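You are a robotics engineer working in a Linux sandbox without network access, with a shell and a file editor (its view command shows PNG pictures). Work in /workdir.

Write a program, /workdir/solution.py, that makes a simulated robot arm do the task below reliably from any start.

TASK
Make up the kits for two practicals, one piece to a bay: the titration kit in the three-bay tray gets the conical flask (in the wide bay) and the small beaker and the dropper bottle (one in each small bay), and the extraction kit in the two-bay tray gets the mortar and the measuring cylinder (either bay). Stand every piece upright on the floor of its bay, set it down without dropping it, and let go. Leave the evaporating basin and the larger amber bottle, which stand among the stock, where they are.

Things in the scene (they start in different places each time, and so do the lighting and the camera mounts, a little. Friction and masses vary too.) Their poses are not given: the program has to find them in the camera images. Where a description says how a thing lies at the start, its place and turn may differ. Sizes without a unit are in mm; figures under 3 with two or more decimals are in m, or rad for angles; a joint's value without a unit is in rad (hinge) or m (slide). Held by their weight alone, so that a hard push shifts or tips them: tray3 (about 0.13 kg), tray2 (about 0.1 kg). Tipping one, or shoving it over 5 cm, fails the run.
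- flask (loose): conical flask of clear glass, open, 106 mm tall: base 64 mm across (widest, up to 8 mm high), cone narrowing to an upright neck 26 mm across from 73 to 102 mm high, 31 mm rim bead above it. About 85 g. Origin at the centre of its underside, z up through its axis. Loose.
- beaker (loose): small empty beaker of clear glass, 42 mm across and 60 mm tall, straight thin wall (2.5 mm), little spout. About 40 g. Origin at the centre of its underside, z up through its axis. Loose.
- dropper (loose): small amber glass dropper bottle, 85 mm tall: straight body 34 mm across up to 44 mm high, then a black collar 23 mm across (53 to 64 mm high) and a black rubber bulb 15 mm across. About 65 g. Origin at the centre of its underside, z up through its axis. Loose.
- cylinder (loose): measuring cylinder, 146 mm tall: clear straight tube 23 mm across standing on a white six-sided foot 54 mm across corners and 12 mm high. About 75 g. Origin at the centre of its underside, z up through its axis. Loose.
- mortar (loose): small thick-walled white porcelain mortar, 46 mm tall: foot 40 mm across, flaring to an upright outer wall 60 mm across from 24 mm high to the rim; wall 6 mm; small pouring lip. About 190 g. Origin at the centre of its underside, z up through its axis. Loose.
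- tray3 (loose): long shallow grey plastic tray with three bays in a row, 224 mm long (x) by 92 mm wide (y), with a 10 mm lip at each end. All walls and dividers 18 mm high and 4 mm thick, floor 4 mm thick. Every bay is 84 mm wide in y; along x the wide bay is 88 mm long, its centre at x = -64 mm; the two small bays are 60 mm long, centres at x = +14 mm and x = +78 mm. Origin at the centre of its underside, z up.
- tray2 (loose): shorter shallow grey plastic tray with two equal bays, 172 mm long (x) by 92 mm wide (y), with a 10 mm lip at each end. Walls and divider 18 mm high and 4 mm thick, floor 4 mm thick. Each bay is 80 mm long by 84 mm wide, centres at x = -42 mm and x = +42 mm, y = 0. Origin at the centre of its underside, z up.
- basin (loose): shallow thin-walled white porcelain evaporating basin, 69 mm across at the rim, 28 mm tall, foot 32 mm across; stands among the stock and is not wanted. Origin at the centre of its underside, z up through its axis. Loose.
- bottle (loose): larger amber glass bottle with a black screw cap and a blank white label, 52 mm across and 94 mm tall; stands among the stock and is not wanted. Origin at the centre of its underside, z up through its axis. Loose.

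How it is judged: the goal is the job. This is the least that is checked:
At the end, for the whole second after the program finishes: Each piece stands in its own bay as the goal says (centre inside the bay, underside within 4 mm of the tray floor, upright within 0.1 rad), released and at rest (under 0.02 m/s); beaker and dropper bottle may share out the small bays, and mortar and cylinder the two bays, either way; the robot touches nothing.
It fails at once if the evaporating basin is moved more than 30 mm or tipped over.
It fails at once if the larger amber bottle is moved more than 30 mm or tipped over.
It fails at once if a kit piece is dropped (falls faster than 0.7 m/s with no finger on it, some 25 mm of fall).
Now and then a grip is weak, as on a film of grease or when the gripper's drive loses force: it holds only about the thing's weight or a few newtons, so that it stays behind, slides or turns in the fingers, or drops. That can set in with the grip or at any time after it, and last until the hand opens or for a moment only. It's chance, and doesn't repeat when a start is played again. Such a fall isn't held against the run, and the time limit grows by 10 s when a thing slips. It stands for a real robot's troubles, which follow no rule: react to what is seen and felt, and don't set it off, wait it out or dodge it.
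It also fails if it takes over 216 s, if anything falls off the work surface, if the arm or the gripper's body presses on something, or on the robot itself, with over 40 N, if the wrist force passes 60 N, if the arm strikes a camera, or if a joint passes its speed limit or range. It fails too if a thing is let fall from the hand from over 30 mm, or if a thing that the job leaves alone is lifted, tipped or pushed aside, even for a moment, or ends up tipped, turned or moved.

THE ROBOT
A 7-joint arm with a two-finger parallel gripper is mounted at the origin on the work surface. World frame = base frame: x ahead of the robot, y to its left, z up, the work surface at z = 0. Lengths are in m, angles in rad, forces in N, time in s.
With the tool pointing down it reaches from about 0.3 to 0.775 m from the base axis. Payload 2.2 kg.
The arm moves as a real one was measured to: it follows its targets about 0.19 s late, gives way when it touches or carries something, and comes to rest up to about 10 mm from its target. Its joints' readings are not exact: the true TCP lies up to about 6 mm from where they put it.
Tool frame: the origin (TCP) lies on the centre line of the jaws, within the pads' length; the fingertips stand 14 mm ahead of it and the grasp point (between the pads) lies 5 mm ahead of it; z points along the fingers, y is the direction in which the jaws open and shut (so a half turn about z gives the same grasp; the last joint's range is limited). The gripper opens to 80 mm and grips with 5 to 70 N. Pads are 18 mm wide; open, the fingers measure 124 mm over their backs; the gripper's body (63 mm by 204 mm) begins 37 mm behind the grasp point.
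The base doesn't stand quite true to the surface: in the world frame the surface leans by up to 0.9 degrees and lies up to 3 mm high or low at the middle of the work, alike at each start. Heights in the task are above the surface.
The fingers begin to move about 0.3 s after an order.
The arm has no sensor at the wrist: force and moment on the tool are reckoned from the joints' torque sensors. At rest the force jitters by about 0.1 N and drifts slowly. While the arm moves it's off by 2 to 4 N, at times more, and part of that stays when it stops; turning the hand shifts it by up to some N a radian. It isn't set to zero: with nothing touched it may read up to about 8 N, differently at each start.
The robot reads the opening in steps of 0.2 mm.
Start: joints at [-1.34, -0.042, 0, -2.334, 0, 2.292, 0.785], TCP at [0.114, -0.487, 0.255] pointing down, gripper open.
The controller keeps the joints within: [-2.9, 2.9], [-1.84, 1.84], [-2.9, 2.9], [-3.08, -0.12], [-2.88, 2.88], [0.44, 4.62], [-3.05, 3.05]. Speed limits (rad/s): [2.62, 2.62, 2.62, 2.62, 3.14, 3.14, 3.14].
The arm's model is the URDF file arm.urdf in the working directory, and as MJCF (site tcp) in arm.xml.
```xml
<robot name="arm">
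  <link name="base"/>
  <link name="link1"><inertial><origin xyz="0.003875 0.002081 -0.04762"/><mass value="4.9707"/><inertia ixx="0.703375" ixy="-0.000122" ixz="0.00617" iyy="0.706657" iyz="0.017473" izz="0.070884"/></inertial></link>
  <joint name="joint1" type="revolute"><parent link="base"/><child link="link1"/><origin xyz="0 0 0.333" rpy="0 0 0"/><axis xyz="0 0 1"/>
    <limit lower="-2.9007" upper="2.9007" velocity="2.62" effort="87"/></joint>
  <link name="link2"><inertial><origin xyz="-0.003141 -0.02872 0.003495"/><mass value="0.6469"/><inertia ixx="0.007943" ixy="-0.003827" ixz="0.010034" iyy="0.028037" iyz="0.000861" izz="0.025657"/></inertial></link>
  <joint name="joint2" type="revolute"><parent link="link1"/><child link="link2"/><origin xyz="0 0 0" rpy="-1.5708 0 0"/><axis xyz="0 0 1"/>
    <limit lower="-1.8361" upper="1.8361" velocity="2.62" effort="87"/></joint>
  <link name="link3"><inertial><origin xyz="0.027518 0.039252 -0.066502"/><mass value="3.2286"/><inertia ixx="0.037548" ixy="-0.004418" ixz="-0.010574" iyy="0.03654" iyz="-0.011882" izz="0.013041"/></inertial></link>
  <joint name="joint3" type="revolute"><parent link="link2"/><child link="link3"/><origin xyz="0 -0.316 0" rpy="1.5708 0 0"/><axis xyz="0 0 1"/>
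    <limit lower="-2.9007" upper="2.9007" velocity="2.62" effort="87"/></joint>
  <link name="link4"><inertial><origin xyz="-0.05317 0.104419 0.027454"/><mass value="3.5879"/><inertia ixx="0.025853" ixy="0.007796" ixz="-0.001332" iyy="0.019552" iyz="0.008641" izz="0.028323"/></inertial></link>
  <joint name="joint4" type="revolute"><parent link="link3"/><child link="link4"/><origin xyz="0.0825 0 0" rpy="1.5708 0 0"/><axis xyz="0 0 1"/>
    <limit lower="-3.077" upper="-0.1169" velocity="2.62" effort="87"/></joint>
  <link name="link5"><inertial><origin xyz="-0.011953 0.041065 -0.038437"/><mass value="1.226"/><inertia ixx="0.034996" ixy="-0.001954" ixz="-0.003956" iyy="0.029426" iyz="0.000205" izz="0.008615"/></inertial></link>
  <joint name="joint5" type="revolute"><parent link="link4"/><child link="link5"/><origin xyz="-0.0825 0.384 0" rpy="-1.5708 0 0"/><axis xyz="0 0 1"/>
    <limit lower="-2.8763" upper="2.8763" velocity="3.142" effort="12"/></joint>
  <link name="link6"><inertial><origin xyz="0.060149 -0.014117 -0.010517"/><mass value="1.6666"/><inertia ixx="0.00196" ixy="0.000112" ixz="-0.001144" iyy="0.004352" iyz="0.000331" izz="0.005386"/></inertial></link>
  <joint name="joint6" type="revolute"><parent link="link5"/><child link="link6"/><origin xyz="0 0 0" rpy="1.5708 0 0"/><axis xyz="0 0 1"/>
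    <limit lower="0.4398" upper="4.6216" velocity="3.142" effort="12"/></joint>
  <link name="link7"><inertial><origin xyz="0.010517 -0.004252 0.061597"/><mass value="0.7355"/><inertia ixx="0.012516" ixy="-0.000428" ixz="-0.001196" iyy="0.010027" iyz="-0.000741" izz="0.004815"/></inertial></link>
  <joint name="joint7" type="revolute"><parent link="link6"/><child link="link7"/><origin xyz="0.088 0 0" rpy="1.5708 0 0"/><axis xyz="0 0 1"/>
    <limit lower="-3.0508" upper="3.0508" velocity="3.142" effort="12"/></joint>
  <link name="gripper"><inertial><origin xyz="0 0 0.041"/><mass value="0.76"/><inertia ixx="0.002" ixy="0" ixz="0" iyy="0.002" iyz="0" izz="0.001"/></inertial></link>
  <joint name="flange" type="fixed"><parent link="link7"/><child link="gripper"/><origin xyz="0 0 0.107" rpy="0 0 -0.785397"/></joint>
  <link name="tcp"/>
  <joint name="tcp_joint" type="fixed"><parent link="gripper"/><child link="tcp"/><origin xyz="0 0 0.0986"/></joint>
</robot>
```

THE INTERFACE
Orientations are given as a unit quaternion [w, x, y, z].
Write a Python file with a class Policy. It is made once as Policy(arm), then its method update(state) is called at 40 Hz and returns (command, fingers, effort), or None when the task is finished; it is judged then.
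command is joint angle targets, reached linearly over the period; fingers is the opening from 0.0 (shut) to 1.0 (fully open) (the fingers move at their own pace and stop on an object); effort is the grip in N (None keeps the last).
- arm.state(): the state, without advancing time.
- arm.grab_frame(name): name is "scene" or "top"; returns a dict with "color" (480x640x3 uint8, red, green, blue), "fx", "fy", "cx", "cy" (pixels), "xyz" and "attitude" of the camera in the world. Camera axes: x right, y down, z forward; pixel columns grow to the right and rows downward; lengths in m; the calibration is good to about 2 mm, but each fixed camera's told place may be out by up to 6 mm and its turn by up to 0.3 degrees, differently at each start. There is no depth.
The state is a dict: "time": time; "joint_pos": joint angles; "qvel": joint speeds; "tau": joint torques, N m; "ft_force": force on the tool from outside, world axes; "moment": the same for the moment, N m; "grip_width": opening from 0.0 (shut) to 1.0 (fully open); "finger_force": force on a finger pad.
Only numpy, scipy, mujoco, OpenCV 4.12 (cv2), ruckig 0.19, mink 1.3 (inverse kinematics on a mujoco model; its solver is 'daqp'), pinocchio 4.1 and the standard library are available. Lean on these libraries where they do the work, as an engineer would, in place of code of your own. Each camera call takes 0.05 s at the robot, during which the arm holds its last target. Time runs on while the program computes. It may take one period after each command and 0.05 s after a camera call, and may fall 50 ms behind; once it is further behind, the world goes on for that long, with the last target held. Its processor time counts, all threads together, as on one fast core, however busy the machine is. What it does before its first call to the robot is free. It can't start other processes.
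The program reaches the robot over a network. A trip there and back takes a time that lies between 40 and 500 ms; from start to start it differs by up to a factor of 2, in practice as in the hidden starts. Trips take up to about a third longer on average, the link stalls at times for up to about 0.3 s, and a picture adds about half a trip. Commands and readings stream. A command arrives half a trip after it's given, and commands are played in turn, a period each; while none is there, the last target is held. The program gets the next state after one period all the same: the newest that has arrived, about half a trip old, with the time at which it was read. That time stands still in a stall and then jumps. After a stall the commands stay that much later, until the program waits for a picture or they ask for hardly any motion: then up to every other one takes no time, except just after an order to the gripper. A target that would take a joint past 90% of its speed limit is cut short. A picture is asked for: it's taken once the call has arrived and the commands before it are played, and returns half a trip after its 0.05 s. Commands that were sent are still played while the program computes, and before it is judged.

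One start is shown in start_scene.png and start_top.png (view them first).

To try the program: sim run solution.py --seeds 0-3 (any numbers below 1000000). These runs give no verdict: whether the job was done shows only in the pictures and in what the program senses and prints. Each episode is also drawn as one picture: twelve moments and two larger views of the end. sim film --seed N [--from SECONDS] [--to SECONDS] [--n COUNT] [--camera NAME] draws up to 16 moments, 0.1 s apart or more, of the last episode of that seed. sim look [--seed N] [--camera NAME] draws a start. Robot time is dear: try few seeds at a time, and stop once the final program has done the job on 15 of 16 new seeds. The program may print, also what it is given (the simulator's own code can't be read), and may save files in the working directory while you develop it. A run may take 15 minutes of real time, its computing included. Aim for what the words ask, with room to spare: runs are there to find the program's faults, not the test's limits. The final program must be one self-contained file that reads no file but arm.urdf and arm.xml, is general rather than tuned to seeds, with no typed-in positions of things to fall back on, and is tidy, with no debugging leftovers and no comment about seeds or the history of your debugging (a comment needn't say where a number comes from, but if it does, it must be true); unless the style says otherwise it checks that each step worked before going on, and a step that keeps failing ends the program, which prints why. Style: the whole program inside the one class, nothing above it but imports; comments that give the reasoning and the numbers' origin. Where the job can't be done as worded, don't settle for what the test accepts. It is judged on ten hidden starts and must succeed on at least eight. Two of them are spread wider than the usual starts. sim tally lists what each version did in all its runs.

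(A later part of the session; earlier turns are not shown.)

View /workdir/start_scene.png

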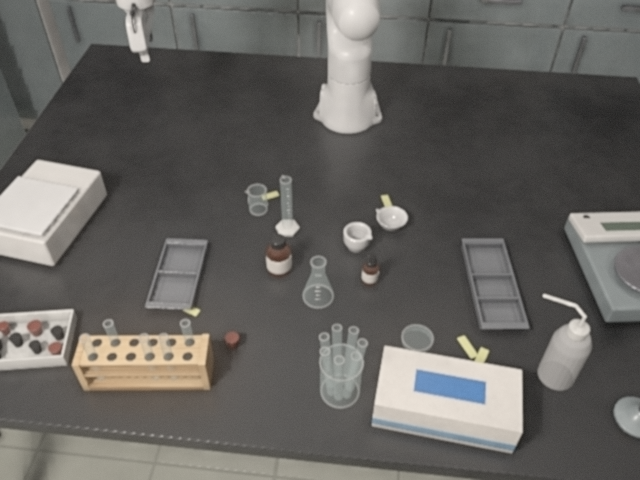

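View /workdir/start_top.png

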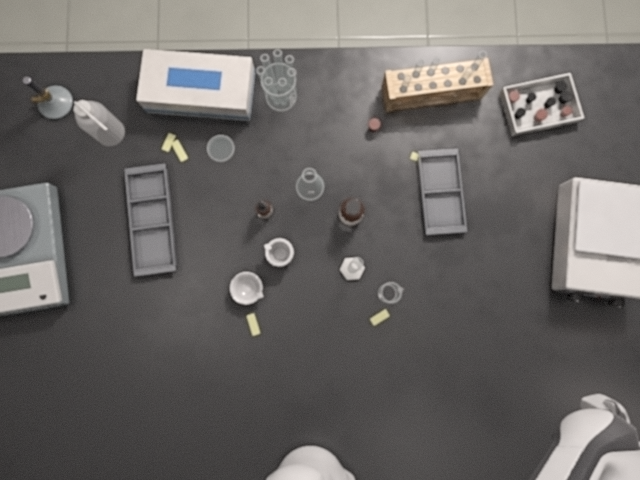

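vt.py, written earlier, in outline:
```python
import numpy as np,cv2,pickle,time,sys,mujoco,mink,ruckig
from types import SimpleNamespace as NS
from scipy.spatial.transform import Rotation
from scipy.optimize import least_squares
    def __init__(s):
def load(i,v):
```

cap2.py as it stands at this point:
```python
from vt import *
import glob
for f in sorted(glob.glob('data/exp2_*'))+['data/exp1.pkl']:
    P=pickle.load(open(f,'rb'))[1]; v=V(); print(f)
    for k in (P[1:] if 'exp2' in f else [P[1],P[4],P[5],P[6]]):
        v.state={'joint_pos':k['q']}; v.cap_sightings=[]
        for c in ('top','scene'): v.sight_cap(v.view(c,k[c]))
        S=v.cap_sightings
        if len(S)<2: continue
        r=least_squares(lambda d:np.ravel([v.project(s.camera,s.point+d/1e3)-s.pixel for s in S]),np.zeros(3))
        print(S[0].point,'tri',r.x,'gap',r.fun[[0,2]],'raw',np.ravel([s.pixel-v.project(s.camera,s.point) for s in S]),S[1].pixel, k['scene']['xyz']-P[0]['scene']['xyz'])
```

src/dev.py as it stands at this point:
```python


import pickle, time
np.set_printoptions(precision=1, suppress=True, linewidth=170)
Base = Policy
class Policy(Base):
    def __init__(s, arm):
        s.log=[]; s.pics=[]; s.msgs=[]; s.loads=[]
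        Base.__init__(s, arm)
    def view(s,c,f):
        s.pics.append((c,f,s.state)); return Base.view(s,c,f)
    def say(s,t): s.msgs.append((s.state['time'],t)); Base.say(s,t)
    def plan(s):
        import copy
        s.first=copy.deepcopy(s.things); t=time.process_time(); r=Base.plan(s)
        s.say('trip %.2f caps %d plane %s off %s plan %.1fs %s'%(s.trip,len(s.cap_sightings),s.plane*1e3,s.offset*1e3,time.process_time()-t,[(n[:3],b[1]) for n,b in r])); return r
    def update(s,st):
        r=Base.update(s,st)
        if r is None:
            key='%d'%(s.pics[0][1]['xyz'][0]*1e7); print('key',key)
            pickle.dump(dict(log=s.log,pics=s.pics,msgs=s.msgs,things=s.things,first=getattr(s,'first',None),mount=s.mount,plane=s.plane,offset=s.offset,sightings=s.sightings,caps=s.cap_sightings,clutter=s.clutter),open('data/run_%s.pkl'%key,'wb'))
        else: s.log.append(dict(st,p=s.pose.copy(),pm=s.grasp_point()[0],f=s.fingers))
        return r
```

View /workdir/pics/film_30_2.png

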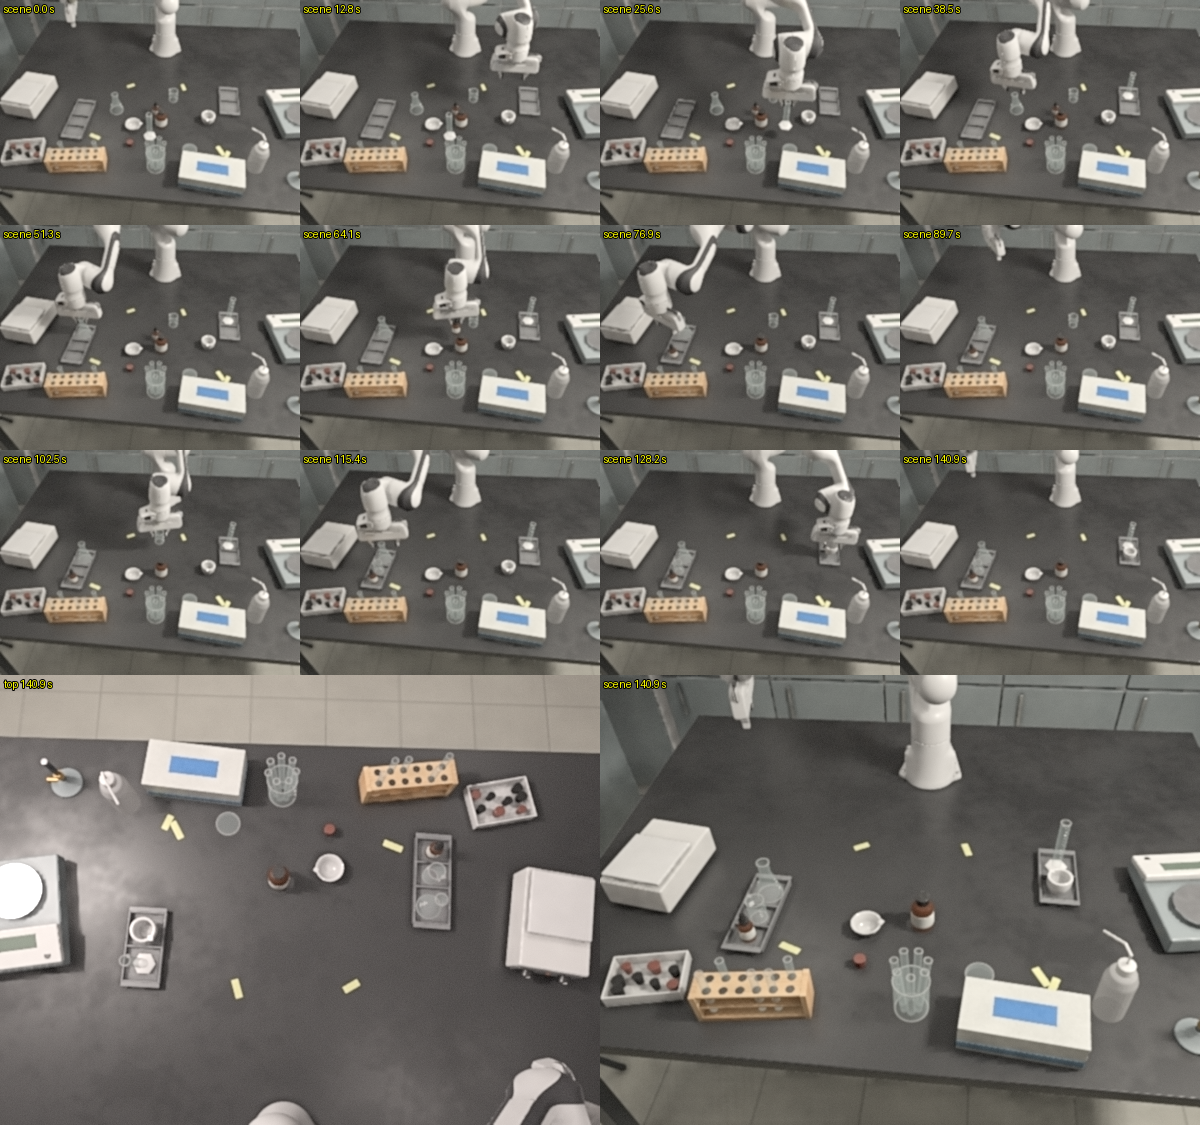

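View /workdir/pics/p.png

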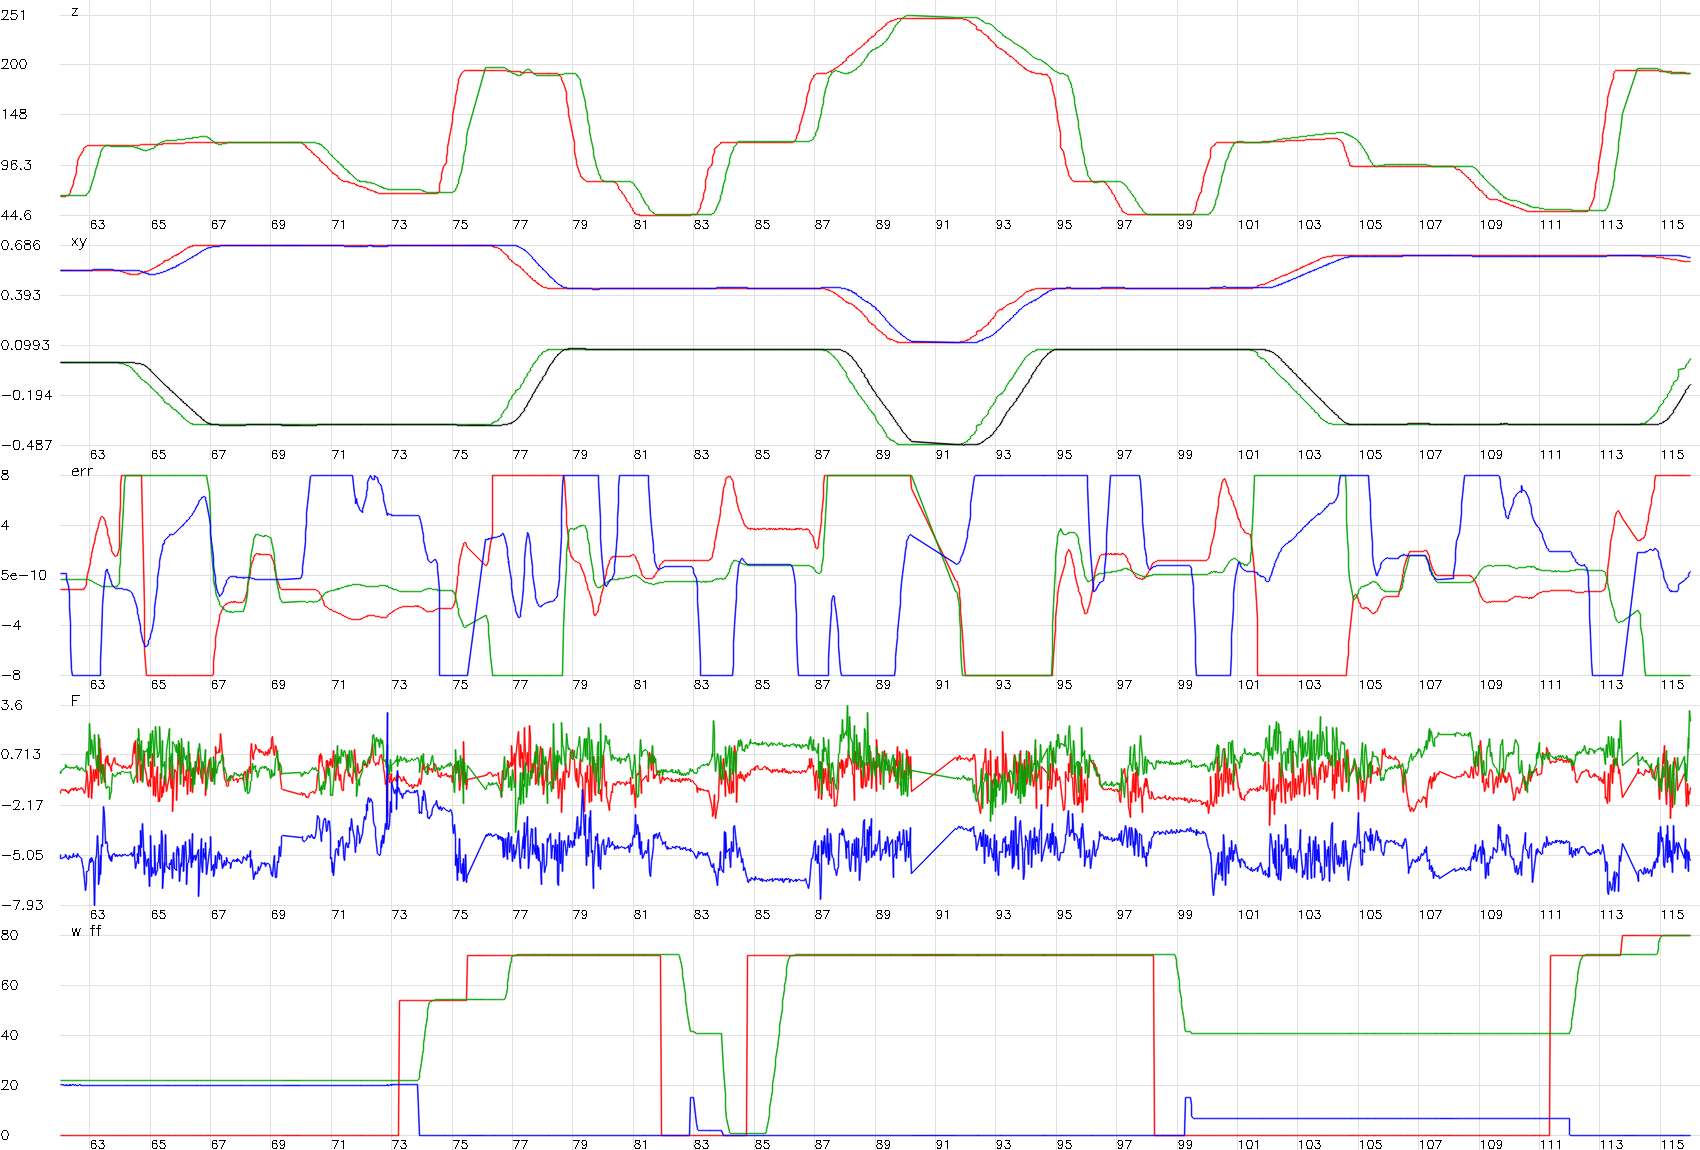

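```bash
cd /workdir; sed -i 's/f=s.fingers))/f=s.fingers,cmd=r[0]))/' src/dev.py; cat > idn2.py <<'E'
import pickle,numpy as np,mujoco,glob
np.set_printoptions(precision=2,suppress=True,linewidth=170)
m=mujoco.MjModel.from_xml_path('arm.xml'); d=mujoco.MjData(m)
def J(q):
    d.qpos[:]=q; mujoco.mj_forward(m,d); a=np.zeros((3,7)); b=a.copy(); mujoco.mj_jacSite(m,d,a,b,0); return a,b,d.qfrc_bias.copy()
rows=[[] for _ in range(7)]
for f in ['data/exp1.pkl']+glob.glob('data/exp2_*')+glob.glob('data/run_*'):
    D=pickle.load(open(f,'rb')); L=D['log'] if isinstance(D,dict) else D[0]
    if 'cmd' not in L[0]: continue
    g=lambda k:np.array([l[k] for l in L]); t=g('time'); q=g('joint_pos'); c=g('cmd'); v=g('qvel')
    for i in range(17,len(t)-3):
        if np.abs(c[i-15]-c[i]).max()>3e-4 or np.abs(v[i]).max()>.05 or t[i]-t[i-15]>.5 or t[i]==t[i-1]: continue
        if isinstance(D,dict) and L[i]['finger_force']>0 and L[i]['pm'][2]-L[i]['p'][2]>.002: continue
        a,b,G=J(q[i]); e=c[i]-q[i]
        for j in range(7):
            if abs(v[i,j])>.005: rows[j].append((e[j],(a.T@a@e)[j],(b.T@b@e)[j],np.sign(v[i,j]),v[i,j],(a.T@a@v[i])[j],abs(G[j])))
for j,r in enumerate(rows):
    r=np.array(r)
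    if len(r)<8: print(j,len(r)); continue
    s=r[:,3]
    x=np.linalg.lstsq(np.c_[r[:,:3],r[:,4:6],s*0+1],s)[0]; res=np.c_[r[:,:3],r[:,4:6],s*0+1]@x-s
    tau=r[:,0]*[40,30,50,25,35,25,10][j]+750*r[:,1]+15*r[:,2]-r[:,4]*[4,6,5,5,3,2,1][j]-37*r[:,5]
    print(j+1,len(r),'Kq,kx,kr,D,Dx,b per f',x,'rms',res.std().round(2),' tau+',np.percentile(tau[s>0],[10,50,90]) if (s>0).any() else 0,'tau-',np.percentile(tau[s<0],[10,50,90]) if (s<0).any() else 0)
E
python idn2.py
cat > ev.py <<'E'
from vt import *
import glob,os
V.GRASP_AHEAD=.005
for f in sorted(glob.glob('data/run_*'),key=os.path.getmtime)[-int(sys.argv[1]):]:
    D=pickle.load(open(f,'rb')); v=V(); v.offset=D['offset']; v.plane=D['plane']; L=D['log']; print(f)
    F=np.array([l['f'] for l in L]); st=np.where((F[1:]==0)&(F[:-1]>0))[0]+1; en=np.where((F[1:]>0)&(F[:-1]==0))[0]
    for a,b in zip(st,en):
        v.state=L[a+20]; p,R=v.grasp_point(); n=min(D['first'],key=lambda n:np.linalg.norm((D['first'][n].place-p)[:2])); o=D['first'][n].place
        foot=(o-p)@R; v.state=L[b]; p2,R2=v.grasp_point(); pred=p2+R2@(foot*[1,0,1]); ff=np.array([l['finger_force'] for l in L[a:b]]); k=np.argmax(ff>1)
        N=v.surface_frame()
        print('  %-8s'%n,'foot',foot[:2]*1e3,'tilt pick',(R[:,2]@N)[:2]*1e3,'put',(R2[:,2]@N)[:2]*1e3,'seen-pred',(D['things'][n].place-pred)*1e3,'ff',ff[k:][[0,5,10,20,min(60,len(ff)-k-1),-1]])
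E
python ev.py 2
```

```text
1 208 Kq,kx,kr,D,Dx,b per f [  72.26 -108.19   -7.57   -7.98   28.84   -0.06] rms 0.11  tau+ [-0.61  0.8   1.38] tau- [-1.28 -0.71  0.22]
2 245 Kq,kx,kr,D,Dx,b per f [ 35.82 258.35   1.32   9.64 -11.7    0.06] rms 0.23  tau+ [0.71 1.15 1.7 ] tau- [-0.51 -0.3  -0.03]
3 324 Kq,kx,kr,D,Dx,b per f [69.75 77.21  6.84 -4.55 22.56  0.16] rms 0.16  tau+ [-0.17  0.49  1.06] tau- [-1.75 -0.86 -0.22]
4 211 Kq,kx,kr,D,Dx,b per f [  3.27 639.36 -18.74  -1.56   3.63   0.76] rms 0.21  tau+ [-0.28  0.07  0.39] tau- [-2.74 -1.74 -1.64]
5 10 Kq,kx,kr,D,Dx,b per f [ 0.  0. -0.  0. -0.  1.] rms 0.0  tau+ [1.05 1.06 1.08] tau- 0
6 258 Kq,kx,kr,D,Dx,b per f [ 22.5  232.81  24.94   0.12  -9.87   0.01] rms 0.06  tau+ [0.36 0.69 0.85] tau- [-0.89 -0.82 -0.72]
7 160 Kq,kx,kr,D,Dx,b per f [34.32 -0.   35.52 -6.93 -0.    0.03] rms 0.06  tau+ [0.33 0.36 0.41] tau- [-0.42 -0.38 -0.36]
data/run_3542486.pkl
  cylinder foot [-0.26  0.41] tilt pick [2.58 1.19] put [ 0.49 -0.28] seen-pred [-1.79 -2.15  0.25] ff [19.8  19.96 19.96 19.96 19.96 19.96]
  flask    foot [ 1.18 -0.28] tilt pick [-3.34 -0.01] put [ 0.22 -1.47] seen-pred [ 0.27  1.25 -0.33] ff [20.05 20.   20.   20.   20.   20.  ]
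  dropper  foot [2.58 1.1 ] tilt pick [-11.79  -0.41] put [-6.35  5.88] seen-pred [ 0.01 -0.2  -0.24] ff [20.41 20.   20.   20.   20.   20.  ]
  beaker   foot [-1.08  2.32] tilt pick [-0.44 -0.29] put [ 2.41 -0.05] seen-pred [-0.09  0.48 -0.3 ] ff [14.99 14.98 14.98 14.98 14.98 14.98]
  mortar   foot [2.   0.75] tilt pick [-0.4 -0.2] put [-1.71 -0.73] seen-pred [-1.83 -0.6  -0.01] ff [30.33 30.   30.   30.   29.99 30.  ]
data/run_3401667.pkl
  cylinder foot [0.51 0.28] tilt pick [0.91 3.59] put [0.79 0.54] seen-pred [ 0.23 -3.4  -0.4 ] ff [19.98 19.97 19.97 19.97 19.97 19.98]
  flask    foot [0.03 1.28] tilt pick [-4.21  3.88] put [-3.63  4.72] seen-pred [0.38 1.9  0.94] ff [20.   20.    3.61  1.91  1.91  1.91]
  dropper  foot [ 1.49 -0.01] tilt pick [-4.01  0.1 ] put [-5.69  5.15] seen-pred [0.87 0.67 0.23] ff [20.44 20.   20.   20.   20.   20.  ]
  beaker   foot [-0.75 -0.81] tilt pick [-4.29  0.3 ] put [ 8.16 -1.66] seen-pred [ 186.25 -433.81  -67.59] ff [15.07 15.    2.54  1.84  0.    0.  ]
  beaker   foot [-2.14 -2.48] tilt pick [-4.1   1.42] put [-2.74  2.35] seen-pred [1.74 2.49 3.06] ff [15.05 15.    6.73  6.51  6.51  6.51]
  mortar   foot [0.47 0.11] tilt pick [-4.81 -0.31] put [-6.55 -5.47] seen-pred [-3.35 -1.04 -0.48] ff [16.07 29.99 29.99 29.99 29.99 30.  ]
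```

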